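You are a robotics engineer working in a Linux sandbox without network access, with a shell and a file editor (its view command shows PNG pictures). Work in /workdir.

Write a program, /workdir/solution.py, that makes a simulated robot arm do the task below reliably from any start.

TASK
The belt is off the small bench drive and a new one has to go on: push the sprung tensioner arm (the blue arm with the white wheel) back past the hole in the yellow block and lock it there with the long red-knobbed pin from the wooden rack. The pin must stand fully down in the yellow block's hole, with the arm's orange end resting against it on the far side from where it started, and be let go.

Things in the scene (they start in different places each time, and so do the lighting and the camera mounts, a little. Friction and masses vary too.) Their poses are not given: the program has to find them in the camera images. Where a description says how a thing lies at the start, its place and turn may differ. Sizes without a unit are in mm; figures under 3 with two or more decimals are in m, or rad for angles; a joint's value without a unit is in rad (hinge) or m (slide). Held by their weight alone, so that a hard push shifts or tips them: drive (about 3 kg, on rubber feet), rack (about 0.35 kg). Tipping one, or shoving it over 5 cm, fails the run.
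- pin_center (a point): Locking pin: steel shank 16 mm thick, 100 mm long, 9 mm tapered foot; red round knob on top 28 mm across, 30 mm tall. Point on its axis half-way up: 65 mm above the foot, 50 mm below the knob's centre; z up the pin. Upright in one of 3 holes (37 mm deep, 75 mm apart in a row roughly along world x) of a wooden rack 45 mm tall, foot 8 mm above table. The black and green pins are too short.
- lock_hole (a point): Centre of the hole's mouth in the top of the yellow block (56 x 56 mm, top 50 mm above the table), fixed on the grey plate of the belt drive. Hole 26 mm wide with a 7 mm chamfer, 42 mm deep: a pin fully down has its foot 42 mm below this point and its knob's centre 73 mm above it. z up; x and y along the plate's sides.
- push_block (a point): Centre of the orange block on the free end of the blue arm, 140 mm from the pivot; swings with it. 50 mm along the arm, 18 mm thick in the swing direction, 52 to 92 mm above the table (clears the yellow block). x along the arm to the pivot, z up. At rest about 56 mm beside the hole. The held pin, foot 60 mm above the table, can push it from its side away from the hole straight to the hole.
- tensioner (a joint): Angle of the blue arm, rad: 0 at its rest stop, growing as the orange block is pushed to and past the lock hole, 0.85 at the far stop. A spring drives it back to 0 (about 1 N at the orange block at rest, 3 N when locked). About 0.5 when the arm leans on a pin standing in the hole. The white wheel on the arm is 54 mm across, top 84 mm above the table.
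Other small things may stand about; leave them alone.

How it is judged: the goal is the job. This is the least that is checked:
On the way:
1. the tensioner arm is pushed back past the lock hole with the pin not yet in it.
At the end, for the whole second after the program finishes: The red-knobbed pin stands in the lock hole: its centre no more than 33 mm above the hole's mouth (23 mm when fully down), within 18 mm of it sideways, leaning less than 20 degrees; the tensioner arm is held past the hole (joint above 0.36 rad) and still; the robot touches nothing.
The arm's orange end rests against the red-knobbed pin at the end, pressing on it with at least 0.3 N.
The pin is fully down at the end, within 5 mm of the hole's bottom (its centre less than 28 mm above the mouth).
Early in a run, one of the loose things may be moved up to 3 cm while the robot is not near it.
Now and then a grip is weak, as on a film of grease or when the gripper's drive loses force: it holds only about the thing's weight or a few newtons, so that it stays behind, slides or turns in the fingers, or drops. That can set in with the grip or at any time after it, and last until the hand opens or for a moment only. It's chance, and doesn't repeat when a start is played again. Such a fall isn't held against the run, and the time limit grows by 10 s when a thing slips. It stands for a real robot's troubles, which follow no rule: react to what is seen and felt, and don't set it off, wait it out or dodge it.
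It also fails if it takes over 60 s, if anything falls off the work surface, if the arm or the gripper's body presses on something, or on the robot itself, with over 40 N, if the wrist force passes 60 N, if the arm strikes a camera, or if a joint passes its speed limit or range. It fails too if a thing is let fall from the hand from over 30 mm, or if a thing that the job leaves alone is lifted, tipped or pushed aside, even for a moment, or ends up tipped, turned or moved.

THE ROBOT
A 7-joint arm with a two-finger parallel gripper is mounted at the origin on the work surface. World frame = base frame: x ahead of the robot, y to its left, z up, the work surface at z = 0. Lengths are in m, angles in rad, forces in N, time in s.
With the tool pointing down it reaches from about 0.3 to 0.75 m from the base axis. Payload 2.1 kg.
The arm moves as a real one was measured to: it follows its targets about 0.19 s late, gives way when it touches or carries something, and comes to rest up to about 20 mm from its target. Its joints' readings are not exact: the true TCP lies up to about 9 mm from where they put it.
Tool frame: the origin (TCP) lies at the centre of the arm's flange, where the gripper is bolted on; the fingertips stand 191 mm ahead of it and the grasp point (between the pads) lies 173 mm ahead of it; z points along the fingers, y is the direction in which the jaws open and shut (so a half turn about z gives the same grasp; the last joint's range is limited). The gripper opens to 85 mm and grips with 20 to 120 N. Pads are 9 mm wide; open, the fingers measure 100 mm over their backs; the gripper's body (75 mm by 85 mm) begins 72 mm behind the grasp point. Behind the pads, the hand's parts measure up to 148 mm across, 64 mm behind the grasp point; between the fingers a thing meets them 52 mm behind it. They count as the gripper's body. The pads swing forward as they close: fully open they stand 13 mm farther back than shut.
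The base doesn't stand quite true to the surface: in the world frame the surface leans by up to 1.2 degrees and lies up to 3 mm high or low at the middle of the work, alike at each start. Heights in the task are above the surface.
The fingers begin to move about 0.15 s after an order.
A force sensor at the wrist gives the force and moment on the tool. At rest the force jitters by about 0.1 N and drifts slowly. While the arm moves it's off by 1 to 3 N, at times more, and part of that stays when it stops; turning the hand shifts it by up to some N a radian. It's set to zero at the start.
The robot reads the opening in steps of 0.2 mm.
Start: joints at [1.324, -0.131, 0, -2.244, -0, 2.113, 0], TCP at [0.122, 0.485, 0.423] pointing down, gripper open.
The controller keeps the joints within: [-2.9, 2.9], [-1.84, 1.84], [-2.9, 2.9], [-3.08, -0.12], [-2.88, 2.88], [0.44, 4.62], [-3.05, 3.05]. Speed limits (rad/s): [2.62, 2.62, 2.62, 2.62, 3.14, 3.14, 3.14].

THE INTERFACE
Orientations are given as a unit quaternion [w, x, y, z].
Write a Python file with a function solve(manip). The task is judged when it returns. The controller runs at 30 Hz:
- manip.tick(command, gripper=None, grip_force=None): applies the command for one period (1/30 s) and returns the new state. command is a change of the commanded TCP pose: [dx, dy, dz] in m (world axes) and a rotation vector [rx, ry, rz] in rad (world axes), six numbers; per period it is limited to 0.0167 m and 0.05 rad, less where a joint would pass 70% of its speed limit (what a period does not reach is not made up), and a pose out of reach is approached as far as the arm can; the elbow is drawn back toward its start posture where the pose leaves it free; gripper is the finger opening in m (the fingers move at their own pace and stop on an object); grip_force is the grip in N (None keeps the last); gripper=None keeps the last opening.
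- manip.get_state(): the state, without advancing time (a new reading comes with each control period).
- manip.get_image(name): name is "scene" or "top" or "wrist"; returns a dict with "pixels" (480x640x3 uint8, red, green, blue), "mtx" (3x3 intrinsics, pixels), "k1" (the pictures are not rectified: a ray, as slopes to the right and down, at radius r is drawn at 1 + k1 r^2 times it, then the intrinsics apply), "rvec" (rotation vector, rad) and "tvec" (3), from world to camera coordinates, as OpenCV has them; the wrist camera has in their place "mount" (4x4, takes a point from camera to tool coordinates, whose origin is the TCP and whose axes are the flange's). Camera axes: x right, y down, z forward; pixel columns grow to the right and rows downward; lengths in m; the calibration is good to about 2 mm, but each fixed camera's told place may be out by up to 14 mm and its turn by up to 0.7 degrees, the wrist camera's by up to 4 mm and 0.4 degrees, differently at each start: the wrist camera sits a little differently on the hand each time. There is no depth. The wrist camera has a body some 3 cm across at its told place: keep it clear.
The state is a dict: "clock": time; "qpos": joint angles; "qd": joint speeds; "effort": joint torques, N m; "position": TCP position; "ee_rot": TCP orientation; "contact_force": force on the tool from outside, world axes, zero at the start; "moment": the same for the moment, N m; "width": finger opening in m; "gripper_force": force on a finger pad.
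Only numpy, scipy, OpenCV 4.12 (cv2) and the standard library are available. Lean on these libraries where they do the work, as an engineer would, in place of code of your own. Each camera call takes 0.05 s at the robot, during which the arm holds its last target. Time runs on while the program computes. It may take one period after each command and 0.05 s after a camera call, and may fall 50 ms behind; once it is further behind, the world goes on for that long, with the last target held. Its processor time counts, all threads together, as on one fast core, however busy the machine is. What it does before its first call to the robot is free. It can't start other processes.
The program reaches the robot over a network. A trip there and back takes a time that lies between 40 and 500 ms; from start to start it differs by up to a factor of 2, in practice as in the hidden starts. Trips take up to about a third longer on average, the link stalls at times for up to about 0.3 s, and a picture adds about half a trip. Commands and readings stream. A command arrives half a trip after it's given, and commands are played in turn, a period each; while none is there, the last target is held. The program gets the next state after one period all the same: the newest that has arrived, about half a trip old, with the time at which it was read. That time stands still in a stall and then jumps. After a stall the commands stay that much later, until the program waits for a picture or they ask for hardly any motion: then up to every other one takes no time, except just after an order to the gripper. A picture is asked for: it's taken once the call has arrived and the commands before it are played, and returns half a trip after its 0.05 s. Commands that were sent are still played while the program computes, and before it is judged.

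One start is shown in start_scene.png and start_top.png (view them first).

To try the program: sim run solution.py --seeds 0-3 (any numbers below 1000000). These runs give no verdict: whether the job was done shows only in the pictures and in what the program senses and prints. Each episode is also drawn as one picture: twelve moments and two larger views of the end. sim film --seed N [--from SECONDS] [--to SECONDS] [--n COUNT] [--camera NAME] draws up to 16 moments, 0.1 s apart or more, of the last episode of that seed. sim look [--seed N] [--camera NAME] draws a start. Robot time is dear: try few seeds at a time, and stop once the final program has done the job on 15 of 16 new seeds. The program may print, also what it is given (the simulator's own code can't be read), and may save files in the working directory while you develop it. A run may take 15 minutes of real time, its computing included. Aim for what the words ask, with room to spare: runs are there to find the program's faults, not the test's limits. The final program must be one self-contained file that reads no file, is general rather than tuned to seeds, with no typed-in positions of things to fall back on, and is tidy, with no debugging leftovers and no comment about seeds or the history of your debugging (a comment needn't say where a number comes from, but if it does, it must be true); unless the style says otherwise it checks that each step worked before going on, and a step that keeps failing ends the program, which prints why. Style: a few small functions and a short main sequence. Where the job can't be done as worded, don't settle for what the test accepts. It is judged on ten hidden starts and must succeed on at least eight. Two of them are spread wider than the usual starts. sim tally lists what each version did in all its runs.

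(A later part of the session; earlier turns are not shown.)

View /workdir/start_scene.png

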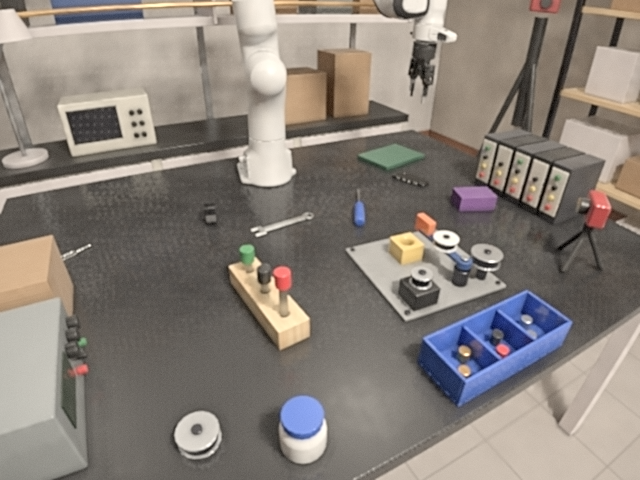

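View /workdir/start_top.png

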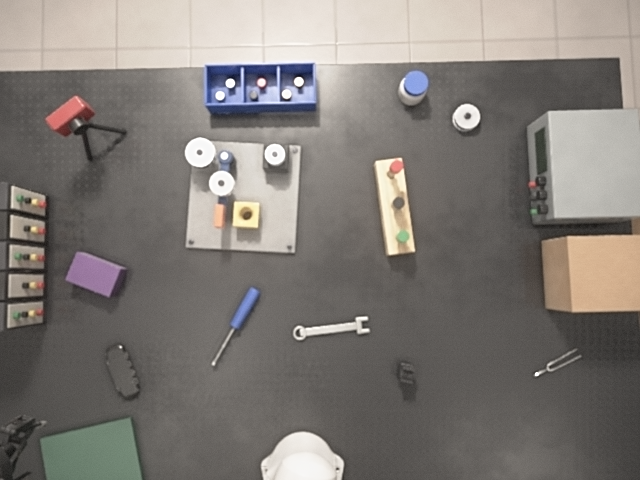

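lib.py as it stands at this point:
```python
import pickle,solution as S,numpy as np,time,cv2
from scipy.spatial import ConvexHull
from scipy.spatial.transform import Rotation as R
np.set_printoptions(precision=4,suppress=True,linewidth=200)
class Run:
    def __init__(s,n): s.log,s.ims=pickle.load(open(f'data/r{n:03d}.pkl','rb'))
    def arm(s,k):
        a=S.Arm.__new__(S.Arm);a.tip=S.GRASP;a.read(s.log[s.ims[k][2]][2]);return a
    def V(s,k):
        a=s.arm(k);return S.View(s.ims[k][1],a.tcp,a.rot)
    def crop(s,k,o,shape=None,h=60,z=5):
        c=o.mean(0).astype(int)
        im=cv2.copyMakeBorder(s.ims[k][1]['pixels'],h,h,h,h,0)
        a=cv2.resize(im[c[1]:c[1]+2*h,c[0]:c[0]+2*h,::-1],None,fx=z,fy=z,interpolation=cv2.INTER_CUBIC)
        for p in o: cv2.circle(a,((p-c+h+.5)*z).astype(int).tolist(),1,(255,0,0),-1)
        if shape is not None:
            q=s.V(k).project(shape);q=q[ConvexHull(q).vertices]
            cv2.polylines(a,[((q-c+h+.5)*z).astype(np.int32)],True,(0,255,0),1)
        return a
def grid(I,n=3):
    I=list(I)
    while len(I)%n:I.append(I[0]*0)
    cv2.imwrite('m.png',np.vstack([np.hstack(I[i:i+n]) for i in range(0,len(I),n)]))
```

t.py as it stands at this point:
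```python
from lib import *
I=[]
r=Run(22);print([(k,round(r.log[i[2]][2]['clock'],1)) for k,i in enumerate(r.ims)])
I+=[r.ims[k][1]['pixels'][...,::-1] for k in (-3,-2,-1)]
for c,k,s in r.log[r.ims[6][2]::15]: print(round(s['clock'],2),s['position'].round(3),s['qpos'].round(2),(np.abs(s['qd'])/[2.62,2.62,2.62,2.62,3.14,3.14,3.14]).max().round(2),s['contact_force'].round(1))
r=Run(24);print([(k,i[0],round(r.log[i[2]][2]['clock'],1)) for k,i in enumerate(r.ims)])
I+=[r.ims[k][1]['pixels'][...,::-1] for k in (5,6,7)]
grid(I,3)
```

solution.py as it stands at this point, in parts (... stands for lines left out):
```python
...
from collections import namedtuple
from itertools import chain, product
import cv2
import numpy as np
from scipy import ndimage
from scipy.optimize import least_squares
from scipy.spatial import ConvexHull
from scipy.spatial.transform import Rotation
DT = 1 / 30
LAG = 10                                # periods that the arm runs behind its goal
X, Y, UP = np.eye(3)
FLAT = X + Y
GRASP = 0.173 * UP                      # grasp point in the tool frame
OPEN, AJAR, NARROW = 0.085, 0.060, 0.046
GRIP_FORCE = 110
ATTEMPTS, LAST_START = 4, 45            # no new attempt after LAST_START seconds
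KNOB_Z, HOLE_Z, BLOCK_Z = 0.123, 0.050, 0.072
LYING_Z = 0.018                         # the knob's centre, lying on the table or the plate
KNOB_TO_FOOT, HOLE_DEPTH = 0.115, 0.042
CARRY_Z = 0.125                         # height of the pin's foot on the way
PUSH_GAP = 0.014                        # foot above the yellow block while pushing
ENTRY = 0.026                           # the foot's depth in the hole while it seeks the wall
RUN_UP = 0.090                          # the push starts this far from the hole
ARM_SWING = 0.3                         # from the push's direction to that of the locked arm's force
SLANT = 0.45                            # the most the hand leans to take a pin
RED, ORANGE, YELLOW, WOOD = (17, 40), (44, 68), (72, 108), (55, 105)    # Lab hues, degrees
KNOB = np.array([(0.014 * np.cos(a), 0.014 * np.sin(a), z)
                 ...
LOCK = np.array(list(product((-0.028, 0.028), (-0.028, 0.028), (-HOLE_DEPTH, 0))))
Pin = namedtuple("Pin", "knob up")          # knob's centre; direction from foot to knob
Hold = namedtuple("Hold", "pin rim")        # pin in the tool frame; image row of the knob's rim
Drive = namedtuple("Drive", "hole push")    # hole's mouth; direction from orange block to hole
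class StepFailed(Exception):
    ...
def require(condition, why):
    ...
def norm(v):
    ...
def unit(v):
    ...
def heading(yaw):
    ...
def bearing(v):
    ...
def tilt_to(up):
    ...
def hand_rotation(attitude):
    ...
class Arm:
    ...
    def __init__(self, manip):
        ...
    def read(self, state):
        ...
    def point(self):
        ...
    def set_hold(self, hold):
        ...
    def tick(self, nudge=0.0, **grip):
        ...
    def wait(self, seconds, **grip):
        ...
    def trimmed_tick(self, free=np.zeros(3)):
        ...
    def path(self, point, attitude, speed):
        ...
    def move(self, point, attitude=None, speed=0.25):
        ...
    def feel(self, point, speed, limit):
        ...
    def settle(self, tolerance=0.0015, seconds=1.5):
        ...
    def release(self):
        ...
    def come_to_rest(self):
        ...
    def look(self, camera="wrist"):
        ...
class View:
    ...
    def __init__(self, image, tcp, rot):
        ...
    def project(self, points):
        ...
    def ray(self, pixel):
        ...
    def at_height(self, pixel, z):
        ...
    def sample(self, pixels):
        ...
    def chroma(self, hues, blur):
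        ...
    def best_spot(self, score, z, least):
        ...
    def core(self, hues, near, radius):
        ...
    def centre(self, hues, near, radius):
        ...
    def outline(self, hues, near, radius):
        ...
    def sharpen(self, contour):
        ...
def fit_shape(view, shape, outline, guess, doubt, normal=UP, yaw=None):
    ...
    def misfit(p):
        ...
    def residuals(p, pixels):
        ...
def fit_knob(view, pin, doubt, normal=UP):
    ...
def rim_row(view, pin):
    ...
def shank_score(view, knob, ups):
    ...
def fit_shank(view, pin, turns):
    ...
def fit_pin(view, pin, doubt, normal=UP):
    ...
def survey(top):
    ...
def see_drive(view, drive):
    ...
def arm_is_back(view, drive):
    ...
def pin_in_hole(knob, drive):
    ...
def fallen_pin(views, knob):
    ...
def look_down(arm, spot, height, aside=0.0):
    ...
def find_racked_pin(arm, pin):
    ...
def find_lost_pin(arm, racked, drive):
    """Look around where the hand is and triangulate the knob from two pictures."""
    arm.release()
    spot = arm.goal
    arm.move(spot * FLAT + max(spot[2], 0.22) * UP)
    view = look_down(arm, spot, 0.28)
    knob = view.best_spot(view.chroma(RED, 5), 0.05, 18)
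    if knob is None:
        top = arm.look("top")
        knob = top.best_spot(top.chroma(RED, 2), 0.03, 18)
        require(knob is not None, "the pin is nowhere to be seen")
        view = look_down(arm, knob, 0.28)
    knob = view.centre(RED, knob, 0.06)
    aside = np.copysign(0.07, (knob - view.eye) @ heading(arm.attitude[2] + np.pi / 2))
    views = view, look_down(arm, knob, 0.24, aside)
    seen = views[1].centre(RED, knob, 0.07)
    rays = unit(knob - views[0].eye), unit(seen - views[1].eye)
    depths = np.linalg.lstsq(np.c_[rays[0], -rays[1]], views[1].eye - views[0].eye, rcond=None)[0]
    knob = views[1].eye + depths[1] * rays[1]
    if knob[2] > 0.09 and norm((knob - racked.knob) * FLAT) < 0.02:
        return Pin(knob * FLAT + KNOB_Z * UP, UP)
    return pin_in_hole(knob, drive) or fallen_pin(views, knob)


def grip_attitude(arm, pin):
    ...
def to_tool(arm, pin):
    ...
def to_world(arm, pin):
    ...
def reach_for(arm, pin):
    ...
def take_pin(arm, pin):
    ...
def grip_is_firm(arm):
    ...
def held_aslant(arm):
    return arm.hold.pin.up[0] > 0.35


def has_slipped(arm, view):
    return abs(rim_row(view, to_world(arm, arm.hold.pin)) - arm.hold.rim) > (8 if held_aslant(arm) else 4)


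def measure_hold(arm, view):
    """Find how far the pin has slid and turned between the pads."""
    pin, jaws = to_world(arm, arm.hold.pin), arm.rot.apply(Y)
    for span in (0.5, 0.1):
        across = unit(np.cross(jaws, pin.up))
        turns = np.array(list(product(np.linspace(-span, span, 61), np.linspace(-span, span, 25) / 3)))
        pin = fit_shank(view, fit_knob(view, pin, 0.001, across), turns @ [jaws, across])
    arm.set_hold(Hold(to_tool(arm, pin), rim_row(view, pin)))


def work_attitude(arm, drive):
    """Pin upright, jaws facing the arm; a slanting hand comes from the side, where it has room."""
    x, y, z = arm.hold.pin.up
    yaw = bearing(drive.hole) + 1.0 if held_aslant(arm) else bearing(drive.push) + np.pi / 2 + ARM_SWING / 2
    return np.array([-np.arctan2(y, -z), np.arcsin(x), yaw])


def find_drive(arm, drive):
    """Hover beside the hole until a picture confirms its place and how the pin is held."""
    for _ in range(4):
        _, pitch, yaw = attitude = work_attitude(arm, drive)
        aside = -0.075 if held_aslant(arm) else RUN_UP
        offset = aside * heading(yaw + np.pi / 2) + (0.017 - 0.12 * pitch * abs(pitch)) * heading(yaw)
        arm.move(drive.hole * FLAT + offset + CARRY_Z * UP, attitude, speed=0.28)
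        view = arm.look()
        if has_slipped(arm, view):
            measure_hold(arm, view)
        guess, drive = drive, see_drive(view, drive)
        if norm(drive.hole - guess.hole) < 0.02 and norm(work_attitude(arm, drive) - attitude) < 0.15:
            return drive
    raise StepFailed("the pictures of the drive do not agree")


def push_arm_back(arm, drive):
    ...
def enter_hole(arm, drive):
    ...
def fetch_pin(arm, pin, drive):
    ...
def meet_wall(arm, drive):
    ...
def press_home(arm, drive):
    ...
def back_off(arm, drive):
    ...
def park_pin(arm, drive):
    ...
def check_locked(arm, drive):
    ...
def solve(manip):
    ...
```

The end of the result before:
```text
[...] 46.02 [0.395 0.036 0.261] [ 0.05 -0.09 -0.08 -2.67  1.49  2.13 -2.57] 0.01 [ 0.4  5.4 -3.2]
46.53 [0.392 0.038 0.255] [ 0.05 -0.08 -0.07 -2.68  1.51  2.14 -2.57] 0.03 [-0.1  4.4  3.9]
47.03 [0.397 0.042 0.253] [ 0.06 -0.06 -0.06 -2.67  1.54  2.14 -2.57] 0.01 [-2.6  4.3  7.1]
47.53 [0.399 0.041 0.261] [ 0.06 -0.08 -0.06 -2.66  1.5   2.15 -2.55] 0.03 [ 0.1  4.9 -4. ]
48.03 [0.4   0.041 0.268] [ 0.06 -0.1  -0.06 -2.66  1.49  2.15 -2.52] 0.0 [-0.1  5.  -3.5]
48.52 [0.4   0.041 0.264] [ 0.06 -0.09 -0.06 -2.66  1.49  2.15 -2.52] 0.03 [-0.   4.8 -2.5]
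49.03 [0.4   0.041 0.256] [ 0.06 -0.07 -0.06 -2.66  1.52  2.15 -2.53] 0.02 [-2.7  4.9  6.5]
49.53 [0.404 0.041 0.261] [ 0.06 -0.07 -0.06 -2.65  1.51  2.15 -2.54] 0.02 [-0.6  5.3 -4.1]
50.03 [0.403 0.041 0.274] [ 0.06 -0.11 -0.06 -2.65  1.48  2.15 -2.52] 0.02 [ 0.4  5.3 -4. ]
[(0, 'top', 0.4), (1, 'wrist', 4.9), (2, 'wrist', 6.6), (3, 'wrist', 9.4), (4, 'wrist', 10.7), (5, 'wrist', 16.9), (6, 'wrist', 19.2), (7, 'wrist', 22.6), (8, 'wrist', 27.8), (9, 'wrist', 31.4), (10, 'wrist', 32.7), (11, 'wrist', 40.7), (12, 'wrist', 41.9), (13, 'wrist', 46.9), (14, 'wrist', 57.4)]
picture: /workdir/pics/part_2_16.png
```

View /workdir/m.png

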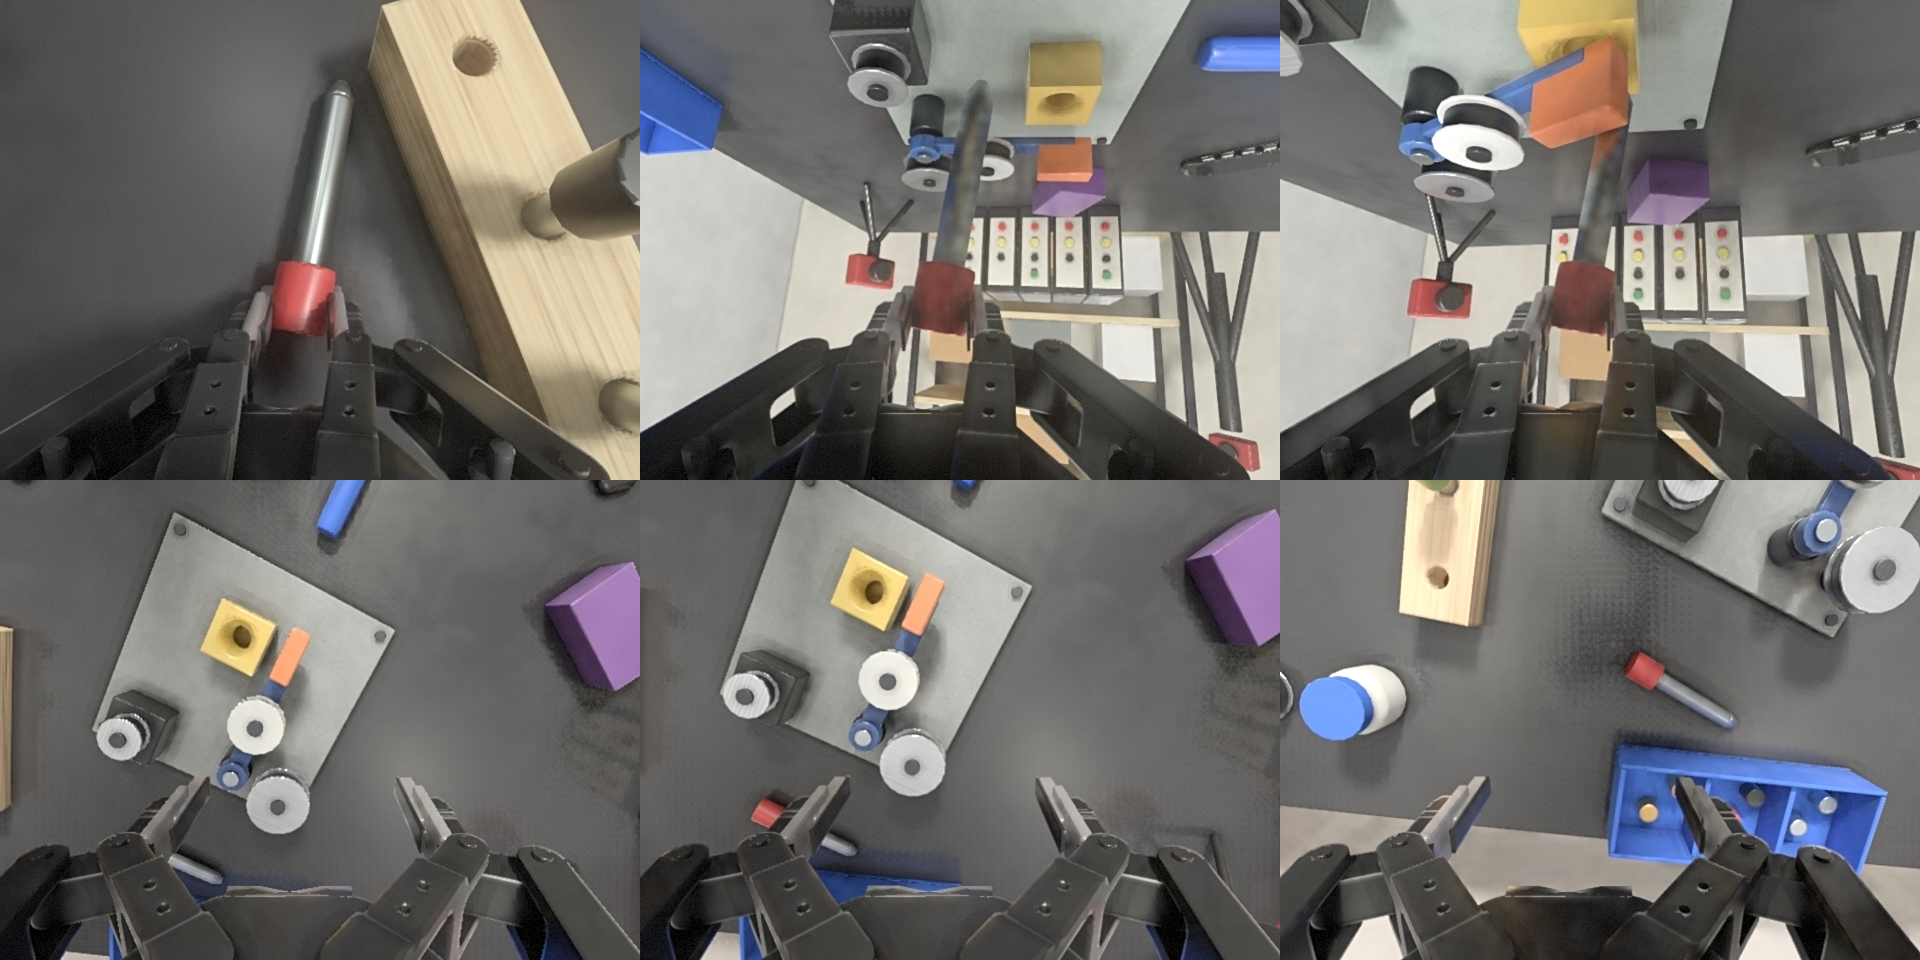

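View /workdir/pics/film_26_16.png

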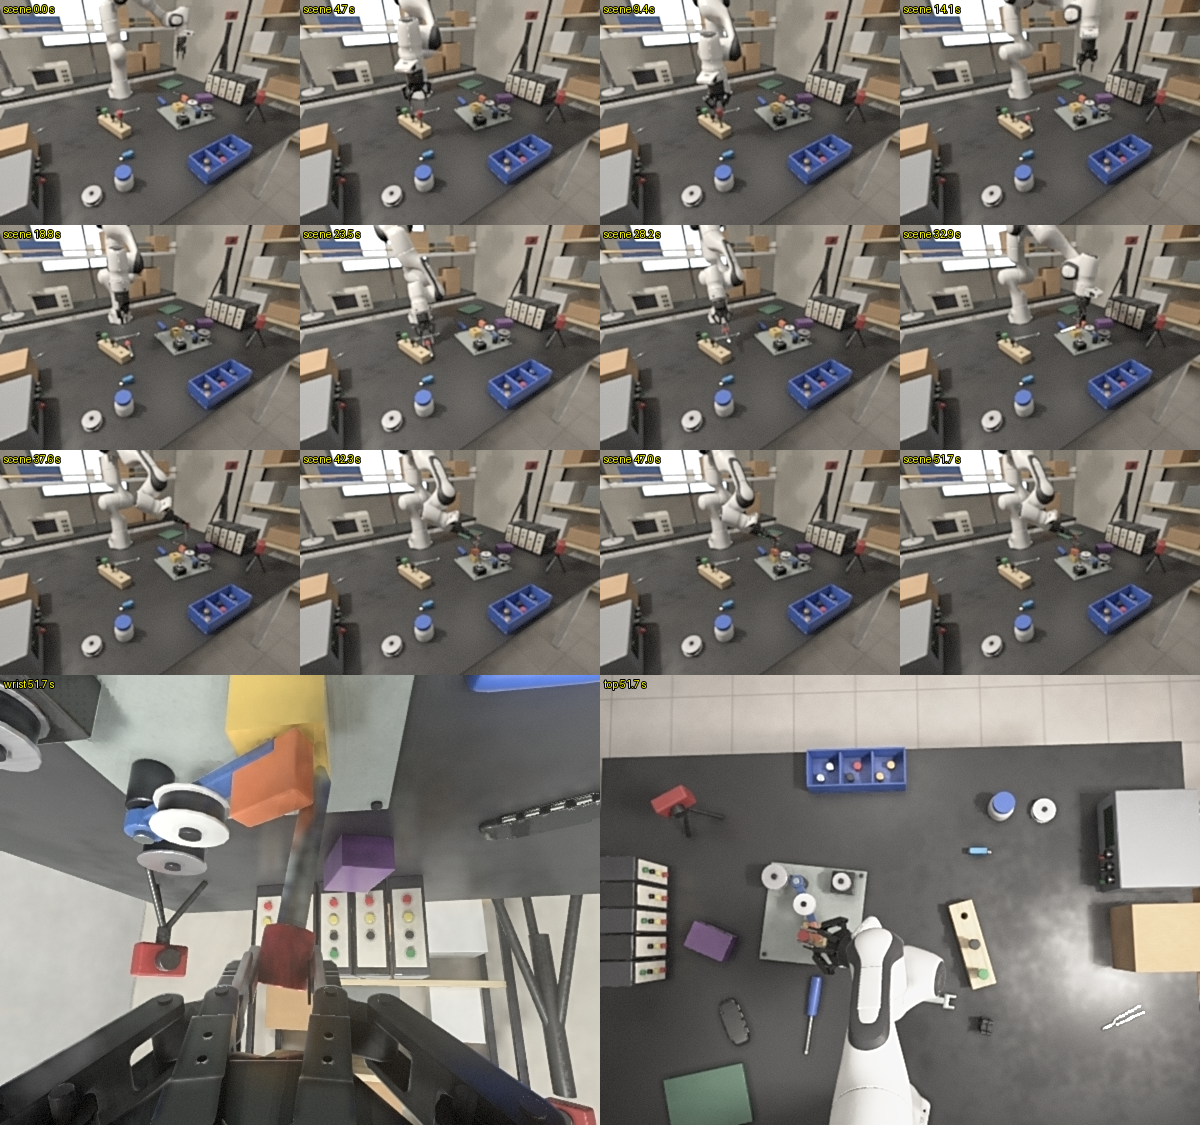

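```bash
cd /workdir; python3 - <<'E'
s=open('solution.py').read()
def rep(a,b):
    global s
    assert a in s,a
    s=s.replace(a,b)
rep("view.chroma(RED, 5), 0.05, 18)","view.chroma(RED, 5), 0.05, 25)")
rep('''            measure_hold(arm, view)
        guess''','''            measure_hold(arm, view)
        elif held_aslant(arm):
            measure_skew(arm, view)
        guess''')
rep('''def work_attitude''','''def measure_skew(arm, view):
    """A knob held crosswise can sit askew in the narrow pads; against the drive, the shank shows it."""
    pin = to_world(arm, arm.hold.pin)
    turns = np.linspace(-0.2, 0.2, 41)[:, None] * unit(np.cross(arm.rot.apply(Y), pin.up))
    arm.set_hold(Hold(to_tool(arm, fit_shank(view, pin, turns)), arm.hold.rim))


def work_attitude''')
rep("norm(work_attitude(arm, drive) - attitude) < 0.15","norm(work_attitude(arm, drive) - attitude) < 0.25")
open('solution.py','w').write(s)
E
cat > t.py <<'E'
from lib import *
I=[]
def draw(r,k,pin):
    v=r.V(k);im=r.ims[k][1]['pixels'][...,::-1].copy();T=S.tilt_to(pin.up)
    sh=np.array([(rr*np.cos(a),rr*np.sin(a),z) for a in np.arange(32)*np.pi/16 for rr,z in((.008,-.015),(.008,-.106),(.004,-.115))])
    im=cv2.resize(im,None,fx=2,fy=2)
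    for x in (S.KNOB,sh):
        q=v.project(T.apply(x)+pin.knob)*2+.5;cv2.polylines(im,[q[ConvexHull(q).vertices].astype(np.int32)],True,(0,255,0),1)
    I.append(im[100:720,480:780])
for n,k,kn,up in ((22,10,[.0006,-.0005,.003],[.872,.0517,-.4868]),(23,11,[0,.0022,.0028],[.8683,-.0289,-.4952]),(24,11,[-.0008,.0003,.0047],[.8745,.0282,-.4842]),(21,12,[-.0007,.003,.0178],[.8696,.1044,-.4826]),(20,10,[.0028,.0005,.0031],[.8631,.1426,-.4846]),(11,13,[.0034,-.0003,.0066],[.7292,-.0348,-.6835])):
    r=Run(n)
    if n==23: k=[j for j in range(7,len(r.ims)) if .016<r.arm(j).state['width']<.03][1]
    a=r.arm(k);a.goal=a.point;a.attitude=np.zeros(3);a.hold=S.Hold(S.Pin(kn+S.GRASP,S.unit(np.array(up))),0)
    S.measure_skew(a,r.V(k));print(n,up,a.hold.pin.up);draw(r,k,S.to_world(a,a.hold.pin))
grid(I,6)
for n,k in ((24,5),(24,6),(22,5),(21,6),(23,7),(19,7),(11,8),(12,5),(17,6)):
    v=Run(n).V(k);c=v.chroma(S.RED,5);p=v.best_spot(c,.05,10);u=v.project(p).round().astype(int);print(n,k,p,c[u[1],u[0]])
E
python3 t.py
```

View /workdir/m.png

```text
22 [0.872, 0.0517, -0.4868] [ 0.8618  0.161  -0.4811]
23 [0.8683, -0.0289, -0.4952] [ 0.8685 -0.0189 -0.4953]
24 [0.8745, 0.0282, -0.4842] [ 0.8747  0.0182 -0.4843]
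21 [0.8696, 0.1044, -0.4826] [ 0.8705  0.0944 -0.4831]
20 [0.8631, 0.1426, -0.4846] [ 0.8574  0.1821 -0.4814]
11 [0.7292, -0.0348, -0.6835] [ 0.7295  0.0152 -0.6838]
24 5 [0.5256 0.1108 0.05  ] 21.76153
24 6 [ 0.7492 -0.036   0.05  ] 39.939846
22 5 [ 0.4012 -0.0945  0.05  ] 41.1403
21 6 [0.5453 0.0148 0.05  ] 57.156292
23 7 [0.5532 0.2131 0.05  ] 45.18765
19 7 [0.6139 0.2243 0.05  ] 46.698997
11 8 [0.4158 0.2522 0.05  ] 40.1274
12 5 [ 0.6208 -0.2597  0.05  ] 55.514297
17 6 [0.5441 0.0121 0.05  ] 57.120216
```

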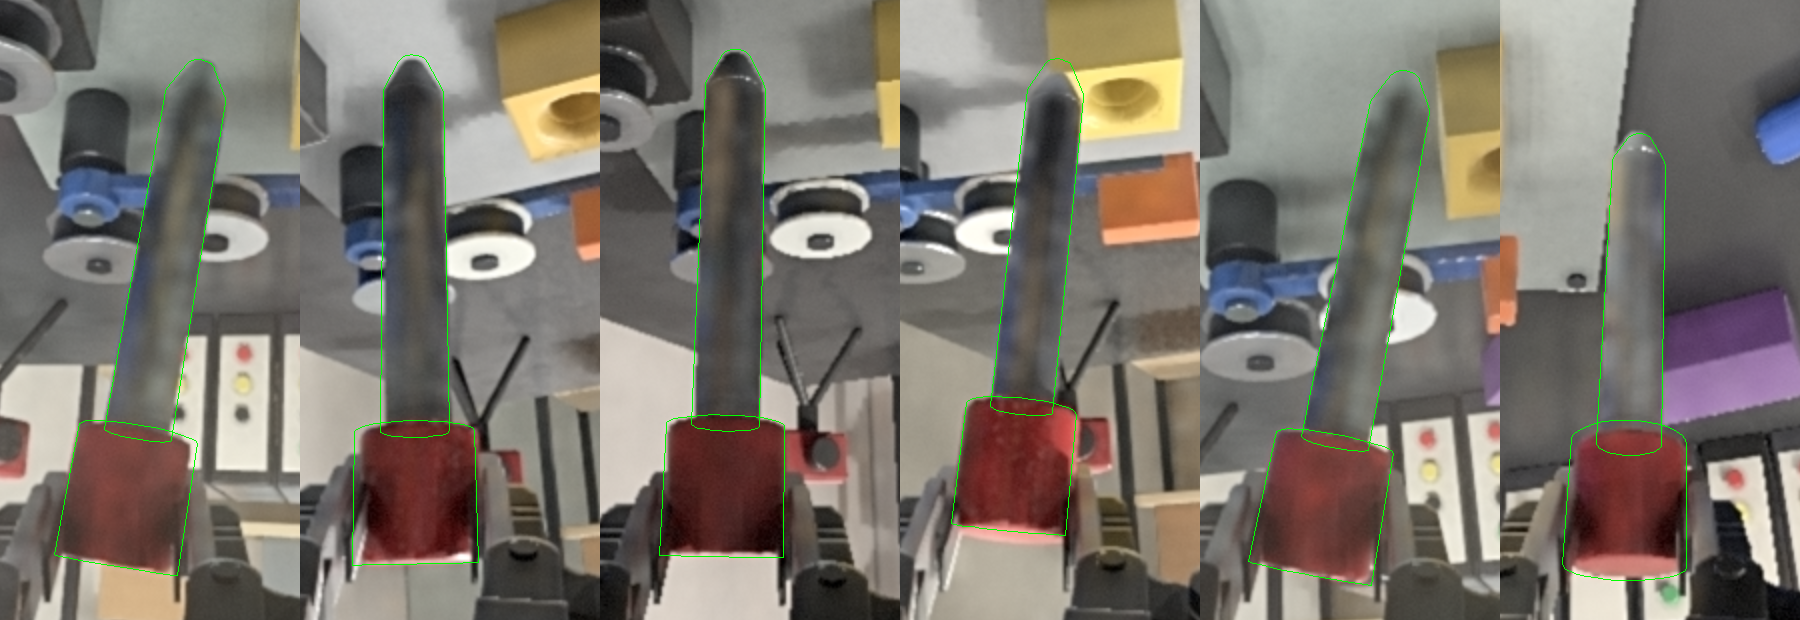

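```bash
cd /workdir; sed -i 's/view.chroma(RED, 5), 0.05, 25)/view.chroma(RED, 5), 0.05, 27)/' solution.py; cat solution.py
```

```text
"""Lock the belt drive's tensioner arm back with the red-knobbed pin.

The top camera gives rough places and the wrist camera exact ones. The pin is taken by
its knob, pushes the arm to the hole and is lowered by feel. A pin that slips is stood
in the hole and taken anew; one that drops is looked for and picked up as it lies.
"""
from collections import namedtuple
from itertools import chain, product

import cv2
import numpy as np
from scipy import ndimage
from scipy.optimize import least_squares
from scipy.spatial import ConvexHull
from scipy.spatial.transform import Rotation

DT = 1 / 30
LAG = 10                                # periods that the arm runs behind its goal
X, Y, UP = np.eye(3)
FLAT = X + Y
GRASP = 0.173 * UP                      # grasp point in the tool frame
OPEN, AJAR, NARROW = 0.085, 0.060, 0.046
GRIP_FORCE = 110
ATTEMPTS, LAST_START = 4, 45            # no new attempt after LAST_START seconds

KNOB_Z, HOLE_Z, BLOCK_Z = 0.123, 0.050, 0.072
LYING_Z = 0.018                         # the knob's centre, lying on the table or the plate
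KNOB_TO_FOOT, HOLE_DEPTH = 0.115, 0.042
CARRY_Z = 0.125                         # height of the pin's foot on the way
PUSH_GAP = 0.014                        # foot above the yellow block while pushing
ENTRY = 0.026                           # the foot's depth in the hole while it seeks the wall
RUN_UP = 0.090                          # the push starts this far from the hole
ARM_SWING = 0.3                         # from the push's direction to that of the locked arm's force
SLANT = 0.45                            # the most the hand leans to take a pin

RED, ORANGE, YELLOW, WOOD = (17, 40), (44, 68), (72, 108), (55, 105)    # Lab hues, degrees

KNOB = np.array([(0.014 * np.cos(a), 0.014 * np.sin(a), z)
                 for a in np.arange(32) * np.pi / 16 for z in (-0.015, 0.015)])
LOCK = np.array(list(product((-0.028, 0.028), (-0.028, 0.028), (-HOLE_DEPTH, 0))))

Pin = namedtuple("Pin", "knob up")          # knob's centre; direction from foot to knob
Hold = namedtuple("Hold", "pin rim")        # pin in the tool frame; image row of the knob's rim
Drive = namedtuple("Drive", "hole push")    # hole's mouth; direction from orange block to hole


class StepFailed(Exception):
    """A step did not do what it should have."""


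def require(condition, why):
    if not condition:
        raise StepFailed(why)


def norm(v):
    return np.linalg.norm(v, axis=-1)


def unit(v):
    return v / (norm(v)[..., None] + 1e-12)


def heading(yaw):
    return np.array([np.cos(yaw), np.sin(yaw), 0.0])


def bearing(v):
    return np.arctan2(v[1], v[0])


def tilt_to(up):
    return Rotation.align_vectors([up], [UP])[0]


def hand_rotation(attitude):
    """Attitude is (roll, pitch, yaw), all zero with the fingers down and the jaws along y."""
    roll, pitch, yaw = attitude
    return Rotation.from_euler("xyz", [np.pi + roll, -pitch, yaw])


# ---------------------------------------------------------------- motion

class Arm:
    """Moves a point of the tool (the tip) and trims away the arm's friction and sag."""

    def __init__(self, manip):
        self.manip, self.tip, self.hold = manip, GRASP, None
        self.read(manip.get_state())
        self.goal, self.attitude = self.point, np.array([0, 0, bearing(self.rot.apply(X))])
        self.sent, self.sent_rot = self.tcp, self.rot
        self.trim, self.trim_rot = np.zeros(3), np.zeros(3)

    def read(self, state):
        self.state, self.force = state, np.array(state["contact_force"])
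        self.tcp = np.array(state["position"])
        self.rot = Rotation.from_quat(state["ee_rot"], scalar_first=True)

    @property
    def point(self):
        return self.tcp + self.rot.apply(self.tip)

    def set_hold(self, hold):
        """The tip is the foot of the pin while one is held, else the grasp point."""
        tip = hold.pin.knob - KNOB_TO_FOOT * hold.pin.up if hold else GRASP
        self.goal = self.goal + hand_rotation(self.attitude).apply(tip - self.tip)
        self.tip, self.hold = tip, hold

    def tick(self, nudge=0.0, **grip):
        rot = hand_rotation(self.attitude)
        shift = self.goal + self.trim + nudge - rot.apply(self.tip) - self.sent
        turn = (Rotation.from_rotvec(self.trim_rot) * rot * self.sent_rot.inv()).as_rotvec()
        shift, turn = unit(shift) * min(norm(shift), 0.016), unit(turn) * min(norm(turn), 0.048)
        self.read(self.manip.tick(np.r_[shift, turn], **grip))
        self.sent, self.sent_rot = self.sent + shift, Rotation.from_rotvec(turn) * self.sent_rot
        if self.hold and self.state["width"] < 0.008:
            self.set_hold(None)
            raise StepFailed("the pin has left the fingers")

    def wait(self, seconds, **grip):
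        for _ in range(round(seconds / DT)):
            self.tick(**grip)

    def trimmed_tick(self, free=np.zeros(3)):
        """One period of PI control on the tip's error, except along `free`; returns the error."""
        error = self.goal - self.point
        error -= free * (free @ error)
        turn = (hand_rotation(self.attitude) * self.rot.inv()).as_rotvec()
        self.trim = np.clip(self.trim + 1.8 * DT * error, -0.025, 0.025)
        self.trim_rot = np.clip(self.trim_rot + 0.6 * DT * turn, -0.06, 0.06)
        self.tick(np.clip(0.6 * error, -0.003, 0.003))
        return error

    def path(self, point, attitude, speed):
        """Advance the goal by one period at a time, with a trapezoid of speed."""
        start, turned = self.goal, self.attitude
        seconds = max(norm(point - start) / speed, norm((attitude - turned) * [1.3, 1.3, 0.9])) + 0.25
        ramp = int(min(seconds / 4, 0.5) / DT)
        pace = np.convolve(np.ones(int(seconds / DT) - ramp), np.ones(ramp + 1))
        for share in np.cumsum(pace) / pace.sum():
            self.goal = start + share * (point - start)
            self.attitude = turned + share * (attitude - turned)
            yield

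    def move(self, point, attitude=None, speed=0.25):
        """A wide turn is made with the fingers down: slanting, it would cross the wrist's singularity."""
        attitude = self.attitude if attitude is None else np.array(attitude)
        if abs(attitude[2] - self.attitude[2]) > 0.6:
            if abs(self.attitude[1]) > 0.35:
                self.move(self.goal, self.attitude * UP)
            if abs(attitude[1]) > 0.35:
                self.move(point, attitude * UP, speed)
        for _ in self.path(point, attitude, speed):
            self.tick()

    def feel(self, point, speed, limit):
        """Move in a straight line; stop and return True if resisted with `limit` newtons."""
        way, before = unit(point - self.goal), self.force
        for _ in chain(self.path(point, self.attitude, speed), range(LAG)):
            self.trimmed_tick(way)
            if (before - self.force) @ way > limit:
                self.goal = self.goal - way * (way @ (self.goal - self.point))
                return True
        return False

    def settle(self, tolerance=0.0015, seconds=1.5):
        good = 0
        for _ in range(round(seconds / DT)):
            good = good + 1 if norm(self.trimmed_tick() * [1, 1, 0.3]) < tolerance else 0
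            if good > 3:
                break

    def release(self):
        self.set_hold(None)
        for width in np.linspace(0, 0.03, 10) + self.state["width"]:
            self.tick(gripper=min(width, OPEN))
        self.wait(0.4, gripper=OPEN)

    def come_to_rest(self):
        for k in range(45):
            tcp, clock = self.tcp, self.state["clock"]
            self.tick()
            if k > 2 and norm(self.tcp - tcp) < 0.006 * (self.state["clock"] - clock):
                break

    def look(self, camera="wrist"):
        """Take a picture at rest, first making up any motion that the controller has cut short."""
        self.come_to_rest()
        if norm(self.goal - self.point) > 0.025 or (hand_rotation(self.attitude) * self.rot.inv()).magnitude() > 0.1:
            self.sent, self.sent_rot = self.tcp, self.rot
            self.wait(LAG * DT)
            self.come_to_rest()
        image = self.manip.get_image(camera)
        self.tick()
        return View(image, self.tcp, self.rot)


# ---------------------------------------------------------------- vision

class View:
    """A picture in Lab colours with its camera's place in the world."""

    def __init__(self, image, tcp, rot):
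        self.mtx, self.k1 = np.array(image["mtx"]), image["k1"]
        if "mount" in image:
            mount = np.array(image["mount"])
            self.axes, self.eye = rot.as_matrix() @ mount[:3, :3], tcp + rot.apply(mount[:3, 3])
        else:
            self.axes = Rotation.from_rotvec(np.ravel(image["rvec"])).as_matrix().T
            self.eye = -self.axes @ np.ravel(image["tvec"])
        self.lab = cv2.cvtColor(image["pixels"], cv2.COLOR_RGB2Lab) - np.float32([0, 128, 128])

    def project(self, points):
        local = (points - self.eye) @ self.axes
        slopes = local[..., :2] / np.maximum(local[..., 2:], 0.01)
        return slopes * (1 + self.k1 * norm(slopes)[..., None] ** 2) * self.mtx[0, 0] + self.mtx[:2, 2]

    def ray(self, pixel):
        slopes = cv2.undistortPoints(np.float64([[pixel]]), self.mtx, np.array([self.k1, 0, 0, 0]))
        return unit(self.axes @ np.r_[slopes.ravel(), 1])

    def at_height(self, pixel, z):
        ray = self.ray(pixel)
        return self.eye + ray * (z - self.eye[2]) / ray[2]

    def sample(self, pixels):
        return cv2.remap(self.lab, np.float32(pixels), None, cv2.INTER_LINEAR, borderMode=cv2.BORDER_REPLICATE)

    def chroma(self, hues, blur):
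        _, a, b = cv2.split(cv2.GaussianBlur(self.lab, (0, 0), blur))
        chroma, hue = cv2.cartToPolar(a, b, angleInDegrees=True)
        return chroma * ((hue > hues[0]) & (hue < hues[1]))

    def best_spot(self, score, z, least):
        """The point at height z, within the arm's reach, where a score image peaks; or None."""
        peaks = np.argwhere((score == cv2.dilate(score, np.ones((21, 21)))) & (score > least))
        for row, column in sorted(peaks, key=lambda p: -score[tuple(p)]):
            spot = self.at_height((column, row), z)
            if spot[0] > 0.1 and 0.25 < norm(spot * FLAT) < 0.8:
                return spot
        return None

    def core(self, hues, near, radius):
        """Mask of the purest patch of a colour within `radius` of a point."""
        region = np.zeros(self.lab.shape[:2], np.uint8)
        size = radius * self.mtx[0, 0] / norm(near - self.eye)
        cv2.circle(region, self.project(near).astype(int).tolist(), int(size), 1, -1)
        chroma = cv2.blur(self.chroma(hues, 0.7) * region, (7, 7))
        require(chroma.max() > 16, f"nothing of hue {hues} is seen near {near.round(3)}")
        patches, count = ndimage.label(chroma > 0.6 * chroma.max())
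        return patches == np.bincount(patches.ravel(), chroma.ravel() * (patches.ravel() > 0)).argmax()

    def centre(self, hues, near, radius):
        """Middle of a colour patch, taken to be as high as `near`."""
        return self.at_height(np.argwhere(self.core(hues, near, radius)).mean(0)[::-1], near[2])

    def outline(self, hues, near, radius):
        """Edge pixels of the red or yellow thing near a point."""
        core = self.core(hues, near, radius)
        light, a, b = cv2.split(cv2.GaussianBlur(self.lab, (0, 0), 0.7))
        tint = a * (b < 0.62 * a + 10) / (np.clip(light, 50, 140) + 50) if hues == RED else b * (a < 0.37 * b)
        mask = np.uint8(tint > 0.46 * np.median(tint[core]))
        patches, _ = ndimage.label(cv2.morphologyEx(mask, cv2.MORPH_OPEN, np.ones((5, 5))))
        patch = np.bincount(patches[core], minlength=2)[1:].argmax() + 1
        contours, _ = cv2.findContours(np.uint8(patches == patch), cv2.RETR_EXTERNAL, cv2.CHAIN_APPROX_NONE)
        require(contours, f"the patch of hue {hues} is too small")
        return self.sharpen(contours[0][:, 0].astype(float))

    def sharpen(self, contour):
        """Colour is blurred in the pictures: move a contour onto the brightness edge beside it."""
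        normal = unit(ndimage.gaussian_filter1d(contour, 3, axis=0, order=1, mode="wrap"))[:, ::-1] * [1, -1]
        offsets = np.arange(-3.5, 3.6, 0.25)
        pixels = contour[:, None] + offsets[:, None] * normal[:, None]
        edge = np.abs(ndimage.gaussian_filter(self.sample(pixels)[..., 0], (1, 2), (0, 1), mode=("wrap", "nearest")))
        best = np.arange(len(contour)), (edge * np.exp(-(offsets / 3.5) ** 2)).argmax(1)
        return np.where(edge[best][:, None] > 1.5, pixels[best], contour)


def fit_shape(view, shape, outline, guess, doubt, normal=UP, yaw=None):
    """Place a convex shape on an outline, parts of which may be hidden.

    Along `normal` the guess is good to about `doubt`. If `yaw` is given, the turn about z
    is fitted too. Returns the place and the share of the outline that agrees with it.
    """
    def misfit(p):
        placed = Rotation.from_euler("z", p[3]).apply(shape) + p[:3]
        faces = ConvexHull(view.project(placed)).equations
        return (outline @ faces[:, :2].T + faces[:, 2]).max(1)

    def residuals(p, pixels):
        error = misfit(p)
        scale = pixels * np.where(error > 0, 1.7, 0.55)
        return np.r_[np.sign(error) * scale * np.sqrt(np.log1p((error / scale) ** 2)),
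                     2 * (p[:3] - guess) @ normal / doubt, 1e3 * p[3] if yaw is None else p[3] - yaw]

    ray = view.ray(outline.mean(0))
    p = np.r_[view.eye + ray * ((guess - view.eye) @ normal) / (ray @ normal), yaw or 0.0]
    for pixels in (4, 1):
        p = least_squares(residuals, p, args=(pixels,), x_scale=[1e-3, 1e-3, 3e-3, 0.03], max_nfev=15).x
    return p[:3], np.mean(np.abs(misfit(p)) < 2)


def fit_knob(view, pin, doubt, normal=UP):
    """The pin, moved to where its knob is seen."""
    outline = view.outline(RED, pin.knob, 0.04)
    knob, agreement = fit_shape(view, tilt_to(pin.up).apply(KNOB), outline, pin.knob, doubt, normal)
    require(agreement > 0.25, "the red patch is not shaped like the knob")
    return Pin(knob, pin.up)


def rim_row(view, pin):
    """The lowest image row of the held knob, which shifts if the pin slides or turns."""
    return np.sort(view.outline(RED, pin.knob, 0.04)[:, 1])[-12:].mean()


def shank_score(view, knob, ups):
    """For each direction in `ups`: how well a shank under the knob lies on edges in the picture."""
    ups = ups[:, None]
    side = unit(np.cross(ups, knob - view.eye))
    front = np.cross(ups, side)
    front *= np.sign(np.sum(front * (view.eye - knob), axis=-1, keepdims=True))
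    axis = knob - np.linspace(0.02, 0.106, 18)[:, None] * ups
    arc = np.linspace(-1, 1, 7)[:, None]
    foot = knob - KNOB_TO_FOOT * ups + 0.005 * (np.cos(arc) * front + np.sin(arc) * side)
    score = 0
    for edge in (axis + 0.008 * side, axis - 0.008 * side, foot):
        pixels = view.project(edge)
        along = np.gradient(pixels, axis=1)
        across = 1.5 * unit(along)[..., ::-1] * [1, -1]
        contrast = norm(view.sample(pixels + across) - view.sample(pixels - across))
        score += ((np.minimum(contrast, 24) - 12) * (4 if edge is foot else norm(along))).sum(1)
    return score


def fit_shank(view, pin, turns):
    """The pin, turned about its knob by whichever of the rotation vectors fits the picture best."""
    ups = Rotation.from_rotvec(turns).apply(pin.up)
    return Pin(pin.knob, ups[np.argmax(shank_score(view, pin.knob, ups) - 800 * norm(turns))])


def fit_pin(view, pin, doubt, normal=UP):
    """Refine where a pin is and, if it is not standing, which way it points."""
    pin = fit_knob(view, pin, doubt, normal)
    if pin.up[2] > 0.5:
        return pin
    return fit_knob(view, fit_shank(view, pin, np.linspace(-0.25, 0.25, 51)[:, None] * UP), doubt, normal)


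def survey(top):
    """Rough places of the pin (red, over wood) and of the hole (yellow, on the grey plate)."""
    wood = cv2.blur(np.float32((top.chroma(WOOD, 1) > 8) & (top.lab[..., 0] > 130)), (41, 41))
    knob = top.best_spot(top.chroma(RED, 2) * np.minimum(wood / 0.15, 1), KNOB_Z, 12)
    yellow = top.chroma(YELLOW, 1)
    plate = cv2.blur(np.float32((norm(top.lab[..., 1:]) < 9) & (top.lab[..., 0] > 140)), (61, 61))
    hole = top.best_spot(cv2.blur(yellow, (21, 21)) * np.minimum(0.3 + 2 * plate, 1), HOLE_Z, 10)
    require(knob is not None and hole is not None, "the top camera does not show the pin and the drive")
    return Pin(knob, UP), Drive(hole, -Y)


def see_drive(view, drive):
    outline = view.outline(YELLOW, drive.hole, 0.11)
    hole = view.at_height(outline.mean(0), HOLE_Z)
    block = view.centre(ORANGE, hole * FLAT + BLOCK_Z * UP, 0.09)
    yaw = bearing(hole - block) - 0.2
    hole, agreement = fit_shape(view, LOCK, outline, hole, 0.001, yaw=yaw)
    require(agreement > 0.4, "the yellow patch is not shaped like the block")
    require(0.035 < norm((hole - block) * FLAT) < 0.085, "the orange block is not at rest beside the hole")
    return Drive(hole, unit((hole - block) * FLAT))


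def arm_is_back(view, drive):
    block = view.centre(ORANGE, drive.hole + (BLOCK_Z - HOLE_Z) * UP, 0.08)
    return (block - drive.hole) @ drive.push > -0.012


def pin_in_hole(knob, drive):
    """The pin whose knob is at about this place, if its foot is in the lock hole; else None."""
    offset = (knob - drive.hole) * FLAT
    if norm(offset) > 0.045 or not 0.045 < knob[2] - drive.hole[2] < 0.105:
        return None
    up = unit(offset + 0.095 * UP)
    return Pin(drive.hole + offset + (KNOB_TO_FOOT * up[2] - HOLE_DEPTH) * UP, up)


def fallen_pin(views, knob):
    """Find which way the shank runs from the knob. A low knob means a pin lying flat."""
    slants = [87]
    if knob[2] < 0.045:
        knob = views[-1].centre(RED, knob * FLAT + LYING_Z * UP, 0.04)
    else:
        slants = [s for s in range(3, 91, 3) if knob[2] - KNOB_TO_FOOT * np.cos(np.radians(s)) > -0.01]
    ups = Rotation.from_euler("yz", list(product(slants, np.arange(0, 360, 2))), degrees=True).apply(UP)
    return Pin(knob, ups[np.argmax(sum(shank_score(view, knob, ups) for view in views))])


# ---------------------------------------------------------------- finding and taking the pin

def look_down(arm, spot, height, aside=0.0):
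    """Picture from above a spot, with the fingers out of the way."""
    yaw = arm.attitude[2] if abs(arm.attitude[2] - bearing(spot)) < 1.2 else 0.0
    place = spot * FLAT + height * UP + 0.045 * heading(yaw) + aside * heading(yaw + np.pi / 2)
    arm.move(place, (0, 0, yaw), speed=0.35)
    return arm.look()


def find_racked_pin(arm, pin):
    return Pin(look_down(arm, pin.knob, KNOB_Z + 0.1).centre(RED, pin.knob, 0.11), UP)


def find_lost_pin(arm, racked, drive):
    """Look around where the hand is and triangulate the knob from two pictures."""
    arm.release()
    spot = arm.goal
    arm.move(spot * FLAT + max(spot[2], 0.22) * UP)
    view = look_down(arm, spot, 0.28)
    knob = view.best_spot(view.chroma(RED, 5), 0.05, 27)
    if knob is None:
        top = arm.look("top")
        knob = top.best_spot(top.chroma(RED, 2), 0.03, 18)
        require(knob is not None, "the pin is nowhere to be seen")
        view = look_down(arm, knob, 0.28)
    knob = view.centre(RED, knob, 0.06)
    aside = np.copysign(0.07, (knob - view.eye) @ heading(arm.attitude[2] + np.pi / 2))
    views = view, look_down(arm, knob, 0.24, aside)
    seen = views[1].centre(RED, knob, 0.07)
    rays = unit(knob - views[0].eye), unit(seen - views[1].eye)
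    depths = np.linalg.lstsq(np.c_[rays[0], -rays[1]], views[1].eye - views[0].eye, rcond=None)[0]
    knob = views[1].eye + depths[1] * rays[1]
    if knob[2] > 0.09 and norm((knob - racked.knob) * FLAT) < 0.02:
        return Pin(knob * FLAT + KNOB_Z * UP, UP)
    return pin_in_hole(knob, drive) or fallen_pin(views, knob)


def grip_attitude(arm, pin):
    """Fingers along a standing pin; slanting over the knob's end of a fallen one."""
    slant, outward = np.arccos(pin.up[2]), bearing(pin.knob)
    if slant < SLANT:
        yaw = arm.attitude[2]
        ahead, aside, _ = Rotation.from_euler("z", -yaw).apply(pin.up)
        return np.array([-np.arcsin(aside), -np.arcsin(ahead), yaw])
    turn = (bearing(pin.up) - outward + np.pi) % (2 * np.pi) - np.pi
    return np.array([0, -SLANT, outward + np.clip(turn, -2.9, 2.9)])


def to_tool(arm, pin):
    return Pin(arm.rot.inv().apply(pin.knob - arm.tcp), arm.rot.inv().apply(pin.up))


def to_world(arm, pin):
    return Pin(arm.tcp + arm.rot.apply(pin.knob), arm.rot.apply(pin.up))


def reach_for(arm, pin):
    """Bring the pads round the knob from above, correcting from pictures; returns the pin as last seen."""
    arm.tick(gripper=AJAR if pin.up[2] > 0.5 else NARROW)
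    above = pin.knob + 0.055 * UP
    arm.move(above * FLAT + max(above[2], 0.15) * UP, grip_attitude(arm, pin), speed=0.2)
    require(above[2] > 0.15 or not arm.feel(above, 0.1, 8), "something is in the hand's way")
    pin = fit_pin(arm.look(), pin, 0.004)
    arm.move(pin.knob + 0.048 * UP, grip_attitude(arm, pin))
    across, _, ahead = hand_rotation(arm.attitude).as_matrix().T
    depth = 0.002 if pin.up[2] > 0.5 else -0.002
    for _ in range(3):
        if arm.feel(pin.knob + depth * ahead, 0.07, 7):
            arm.goal = arm.goal + 0.002 * UP
            depth = (arm.goal - pin.knob) @ ahead
            require(depth > -0.016, "something is in the fingers' way")
        arm.settle()
        pin = fit_pin(arm.look(), pin, 0.004)
        miss = pin.knob + depth * ahead - arm.point
        if abs(miss @ across) < 0.0035 and norm(miss) < 0.008:
            break
    return pin


def take_pin(arm, pin):
    """Grip the knob; returns the picture of it in the fingers."""
    pin = reach_for(arm, pin)
    arm.wait(0.8, gripper=0.0, grip_force=GRIP_FORCE)
    view = arm.look()
    require(0.016 < arm.state["width"] < 0.033 and grip_is_firm(arm), "the fingers have no firm hold on the knob")
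    held = to_tool(arm, fit_pin(view, pin, 0.0004, arm.rot.apply(UP)))
    if pin.up[2] > 0.5:     # the pads square up a knob that lies along them
        held = Pin(held.knob, unit(held.up * [1, 0, 1]))
    arm.set_hold(Hold(held, rim_row(view, pin)))
    return view


# ---------------------------------------------------------------- working with the held pin

def grip_is_firm(arm):
    return arm.state["gripper_force"] > 0.3 * GRIP_FORCE


def held_aslant(arm):
    return arm.hold.pin.up[0] > 0.35


def has_slipped(arm, view):
    return abs(rim_row(view, to_world(arm, arm.hold.pin)) - arm.hold.rim) > (8 if held_aslant(arm) else 4)


def measure_hold(arm, view):
    """Find how far the pin has slid and turned between the pads."""
    pin, jaws = to_world(arm, arm.hold.pin), arm.rot.apply(Y)
    for span in (0.5, 0.1):
        across = unit(np.cross(jaws, pin.up))
        turns = np.array(list(product(np.linspace(-span, span, 61), np.linspace(-span, span, 25) / 3)))
        pin = fit_shank(view, fit_knob(view, pin, 0.001, across), turns @ [jaws, across])
    arm.set_hold(Hold(to_tool(arm, pin), rim_row(view, pin)))


def measure_skew(arm, view):
    """A knob held crosswise can sit askew in the narrow pads; against the drive, the shank shows it."""
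    pin = to_world(arm, arm.hold.pin)
    turns = np.linspace(-0.2, 0.2, 41)[:, None] * unit(np.cross(arm.rot.apply(Y), pin.up))
    arm.set_hold(Hold(to_tool(arm, fit_shank(view, pin, turns)), arm.hold.rim))


def work_attitude(arm, drive):
    """Pin upright, jaws facing the arm; a slanting hand comes from the side, where it has room."""
    x, y, z = arm.hold.pin.up
    yaw = bearing(drive.hole) + 1.0 if held_aslant(arm) else bearing(drive.push) + np.pi / 2 + ARM_SWING / 2
    return np.array([-np.arctan2(y, -z), np.arcsin(x), yaw])


def find_drive(arm, drive):
    """Hover beside the hole until a picture confirms its place and how the pin is held."""
    for _ in range(4):
        _, pitch, yaw = attitude = work_attitude(arm, drive)
        aside = -0.075 if held_aslant(arm) else RUN_UP
        offset = aside * heading(yaw + np.pi / 2) + (0.017 - 0.12 * pitch * abs(pitch)) * heading(yaw)
        arm.move(drive.hole * FLAT + offset + CARRY_Z * UP, attitude, speed=0.28)
        view = arm.look()
        if has_slipped(arm, view):
            measure_hold(arm, view)
        elif held_aslant(arm):
            measure_skew(arm, view)
        guess, drive = drive, see_drive(view, drive)
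        if norm(drive.hole - guess.hole) < 0.02 and norm(work_attitude(arm, drive) - attitude) < 0.25:
            return drive
    raise StepFailed("the pictures of the drive do not agree")


def push_arm_back(arm, drive):
    require(grip_is_firm(arm), "the grip has gone weak")
    over = drive.hole + PUSH_GAP * UP
    start = over - RUN_UP * drive.push
    arm.move(start * FLAT + CARRY_Z * UP, work_attitude(arm, drive))
    require(not arm.feel(start, 0.08, 8), "the pin met something beside the orange block")
    require(not arm.feel(over, 0.06, 12), "the push is blocked")
    view = arm.look()
    require(not has_slipped(arm, view), "the pin slipped while pushing")
    require(arm_is_back(view, drive), "the arm was not pushed past the hole")


def enter_hole(arm, drive):
    """Lower the foot well into the hole, giving way sideways if it meets the chamfer."""
    arm.feel(drive.hole + 0.002 * UP, 0.05, 8)
    arm.settle(0.002)
    target, free = drive.hole - ENTRY * UP, arm.force
    for _ in range(3):
        if not arm.feel(target, 0.04, 9):
            return
        target = target + np.clip(0.002 * (arm.force - free) * FLAT, -0.007, 0.007)
        arm.move(target * FLAT + (arm.goal[2] + 0.008) * UP, speed=0.05)
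        arm.settle(0.003, 0.8)
    raise StepFailed("the pin does not enter the hole")


def fetch_pin(arm, pin, drive):
    """Take the pin and lift it clear; one that already holds the arm is only brought upright."""
    view = take_pin(arm, pin)
    if pin_in_hole(pin.knob, drive) and arm_is_back(view, drive):
        arm.move(drive.hole - ENTRY * UP, work_attitude(arm, drive) * FLAT + arm.attitude * UP, speed=0.03)
        arm.settle(0.003, 0.8)
    else:
        require(not arm.feel(arm.goal + 0.045 * UP, 0.08, 15), "the pin is stuck")
        arm.move(arm.goal * FLAT + CARRY_Z * UP, speed=0.2)


def meet_wall(arm, drive):
    """Set the pin against the wall that the arm pushes it to; let go mid-hole, it is knocked askew."""
    wall = Rotation.from_euler("z", ARM_SWING).apply(-drive.push)
    arm.feel(arm.goal + 0.022 * wall, 0.018, 3)
    arm.goal = arm.goal + 0.002 * wall


def press_home(arm, drive):
    """Lower the pin to the hole's bottom and let go."""
    arm.feel(arm.goal - 0.034 * UP, 0.025, 7)
    require(arm.point[2] < drive.hole[2] - HOLE_DEPTH + 0.012, "the pin stopped short of the hole's bottom")
    arm.release()
    arm.move(arm.goal + 0.07 * UP, speed=0.12)


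def back_off(arm, drive):
    """Bring the held pin up clear of the drive, letting the arm swing back gently."""
    if arm.goal[2] < drive.hole[2] + 0.055 and norm((arm.goal - drive.hole) * FLAT) < 0.11:
        arm.move(arm.goal * FLAT + (drive.hole[2] + PUSH_GAP + 0.005) * UP, speed=0.1)
        arm.feel(arm.goal * UP + (drive.hole - RUN_UP * drive.push) * FLAT, 0.12, 12)
    arm.move(arm.goal * FLAT + CARRY_Z * UP)


def park_pin(arm, drive):
    """Stand the pin in the hole without the arm, so that it can be gripped anew."""
    drive = find_drive(arm, drive)
    arm.move(drive.hole * FLAT + CARRY_Z * UP, work_attitude(arm, drive))
    enter_hole(arm, drive)
    press_home(arm, drive)
    return drive


def check_locked(arm, drive):
    view = look_down(arm, drive.hole, KNOB_Z + 0.09)
    pin = pin_in_hole(view.centre(RED, drive.hole + (KNOB_Z - HOLE_Z) * UP, 0.06), drive)
    require(pin and fit_knob(view, pin, 0.008).knob[2] < pin.knob[2] + 0.018, "the pin is not standing in the hole")
    require(norm((pin.knob - drive.hole) * FLAT) < 0.027, "the pin leans too far")
    require(arm_is_back(view, drive), "the arm is not held past the hole")


def solve(manip):
    arm = Arm(manip)
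    try:
        racked, drive = survey(arm.look("top"))
        racked = find_racked_pin(arm, racked)
    except StepFailed as why:
        print(f"Giving up: {why}.")
        return
    for attempt in range(ATTEMPTS):
        try:
            if arm.hold:
                back_off(arm, drive)
                if attempt > 1 or not grip_is_firm(arm):
                    drive = park_pin(arm, drive)
            if not arm.hold:
                fetch_pin(arm, find_lost_pin(arm, racked, drive) if attempt else racked, drive)
            if arm.goal[2] > drive.hole[2]:
                drive = find_drive(arm, drive)
                push_arm_back(arm, drive)
                enter_hole(arm, drive)
            meet_wall(arm, drive)
            press_home(arm, drive)
            check_locked(arm, drive)
            print("The tensioner is locked.")
            return
        except StepFailed as why:
            print(f"Attempt {attempt + 1} failed at {arm.state['clock']:.1f} s: {why}.")
        if arm.state["clock"] > LAST_START:
            break
    print("Giving up: no attempts or time left.")
```

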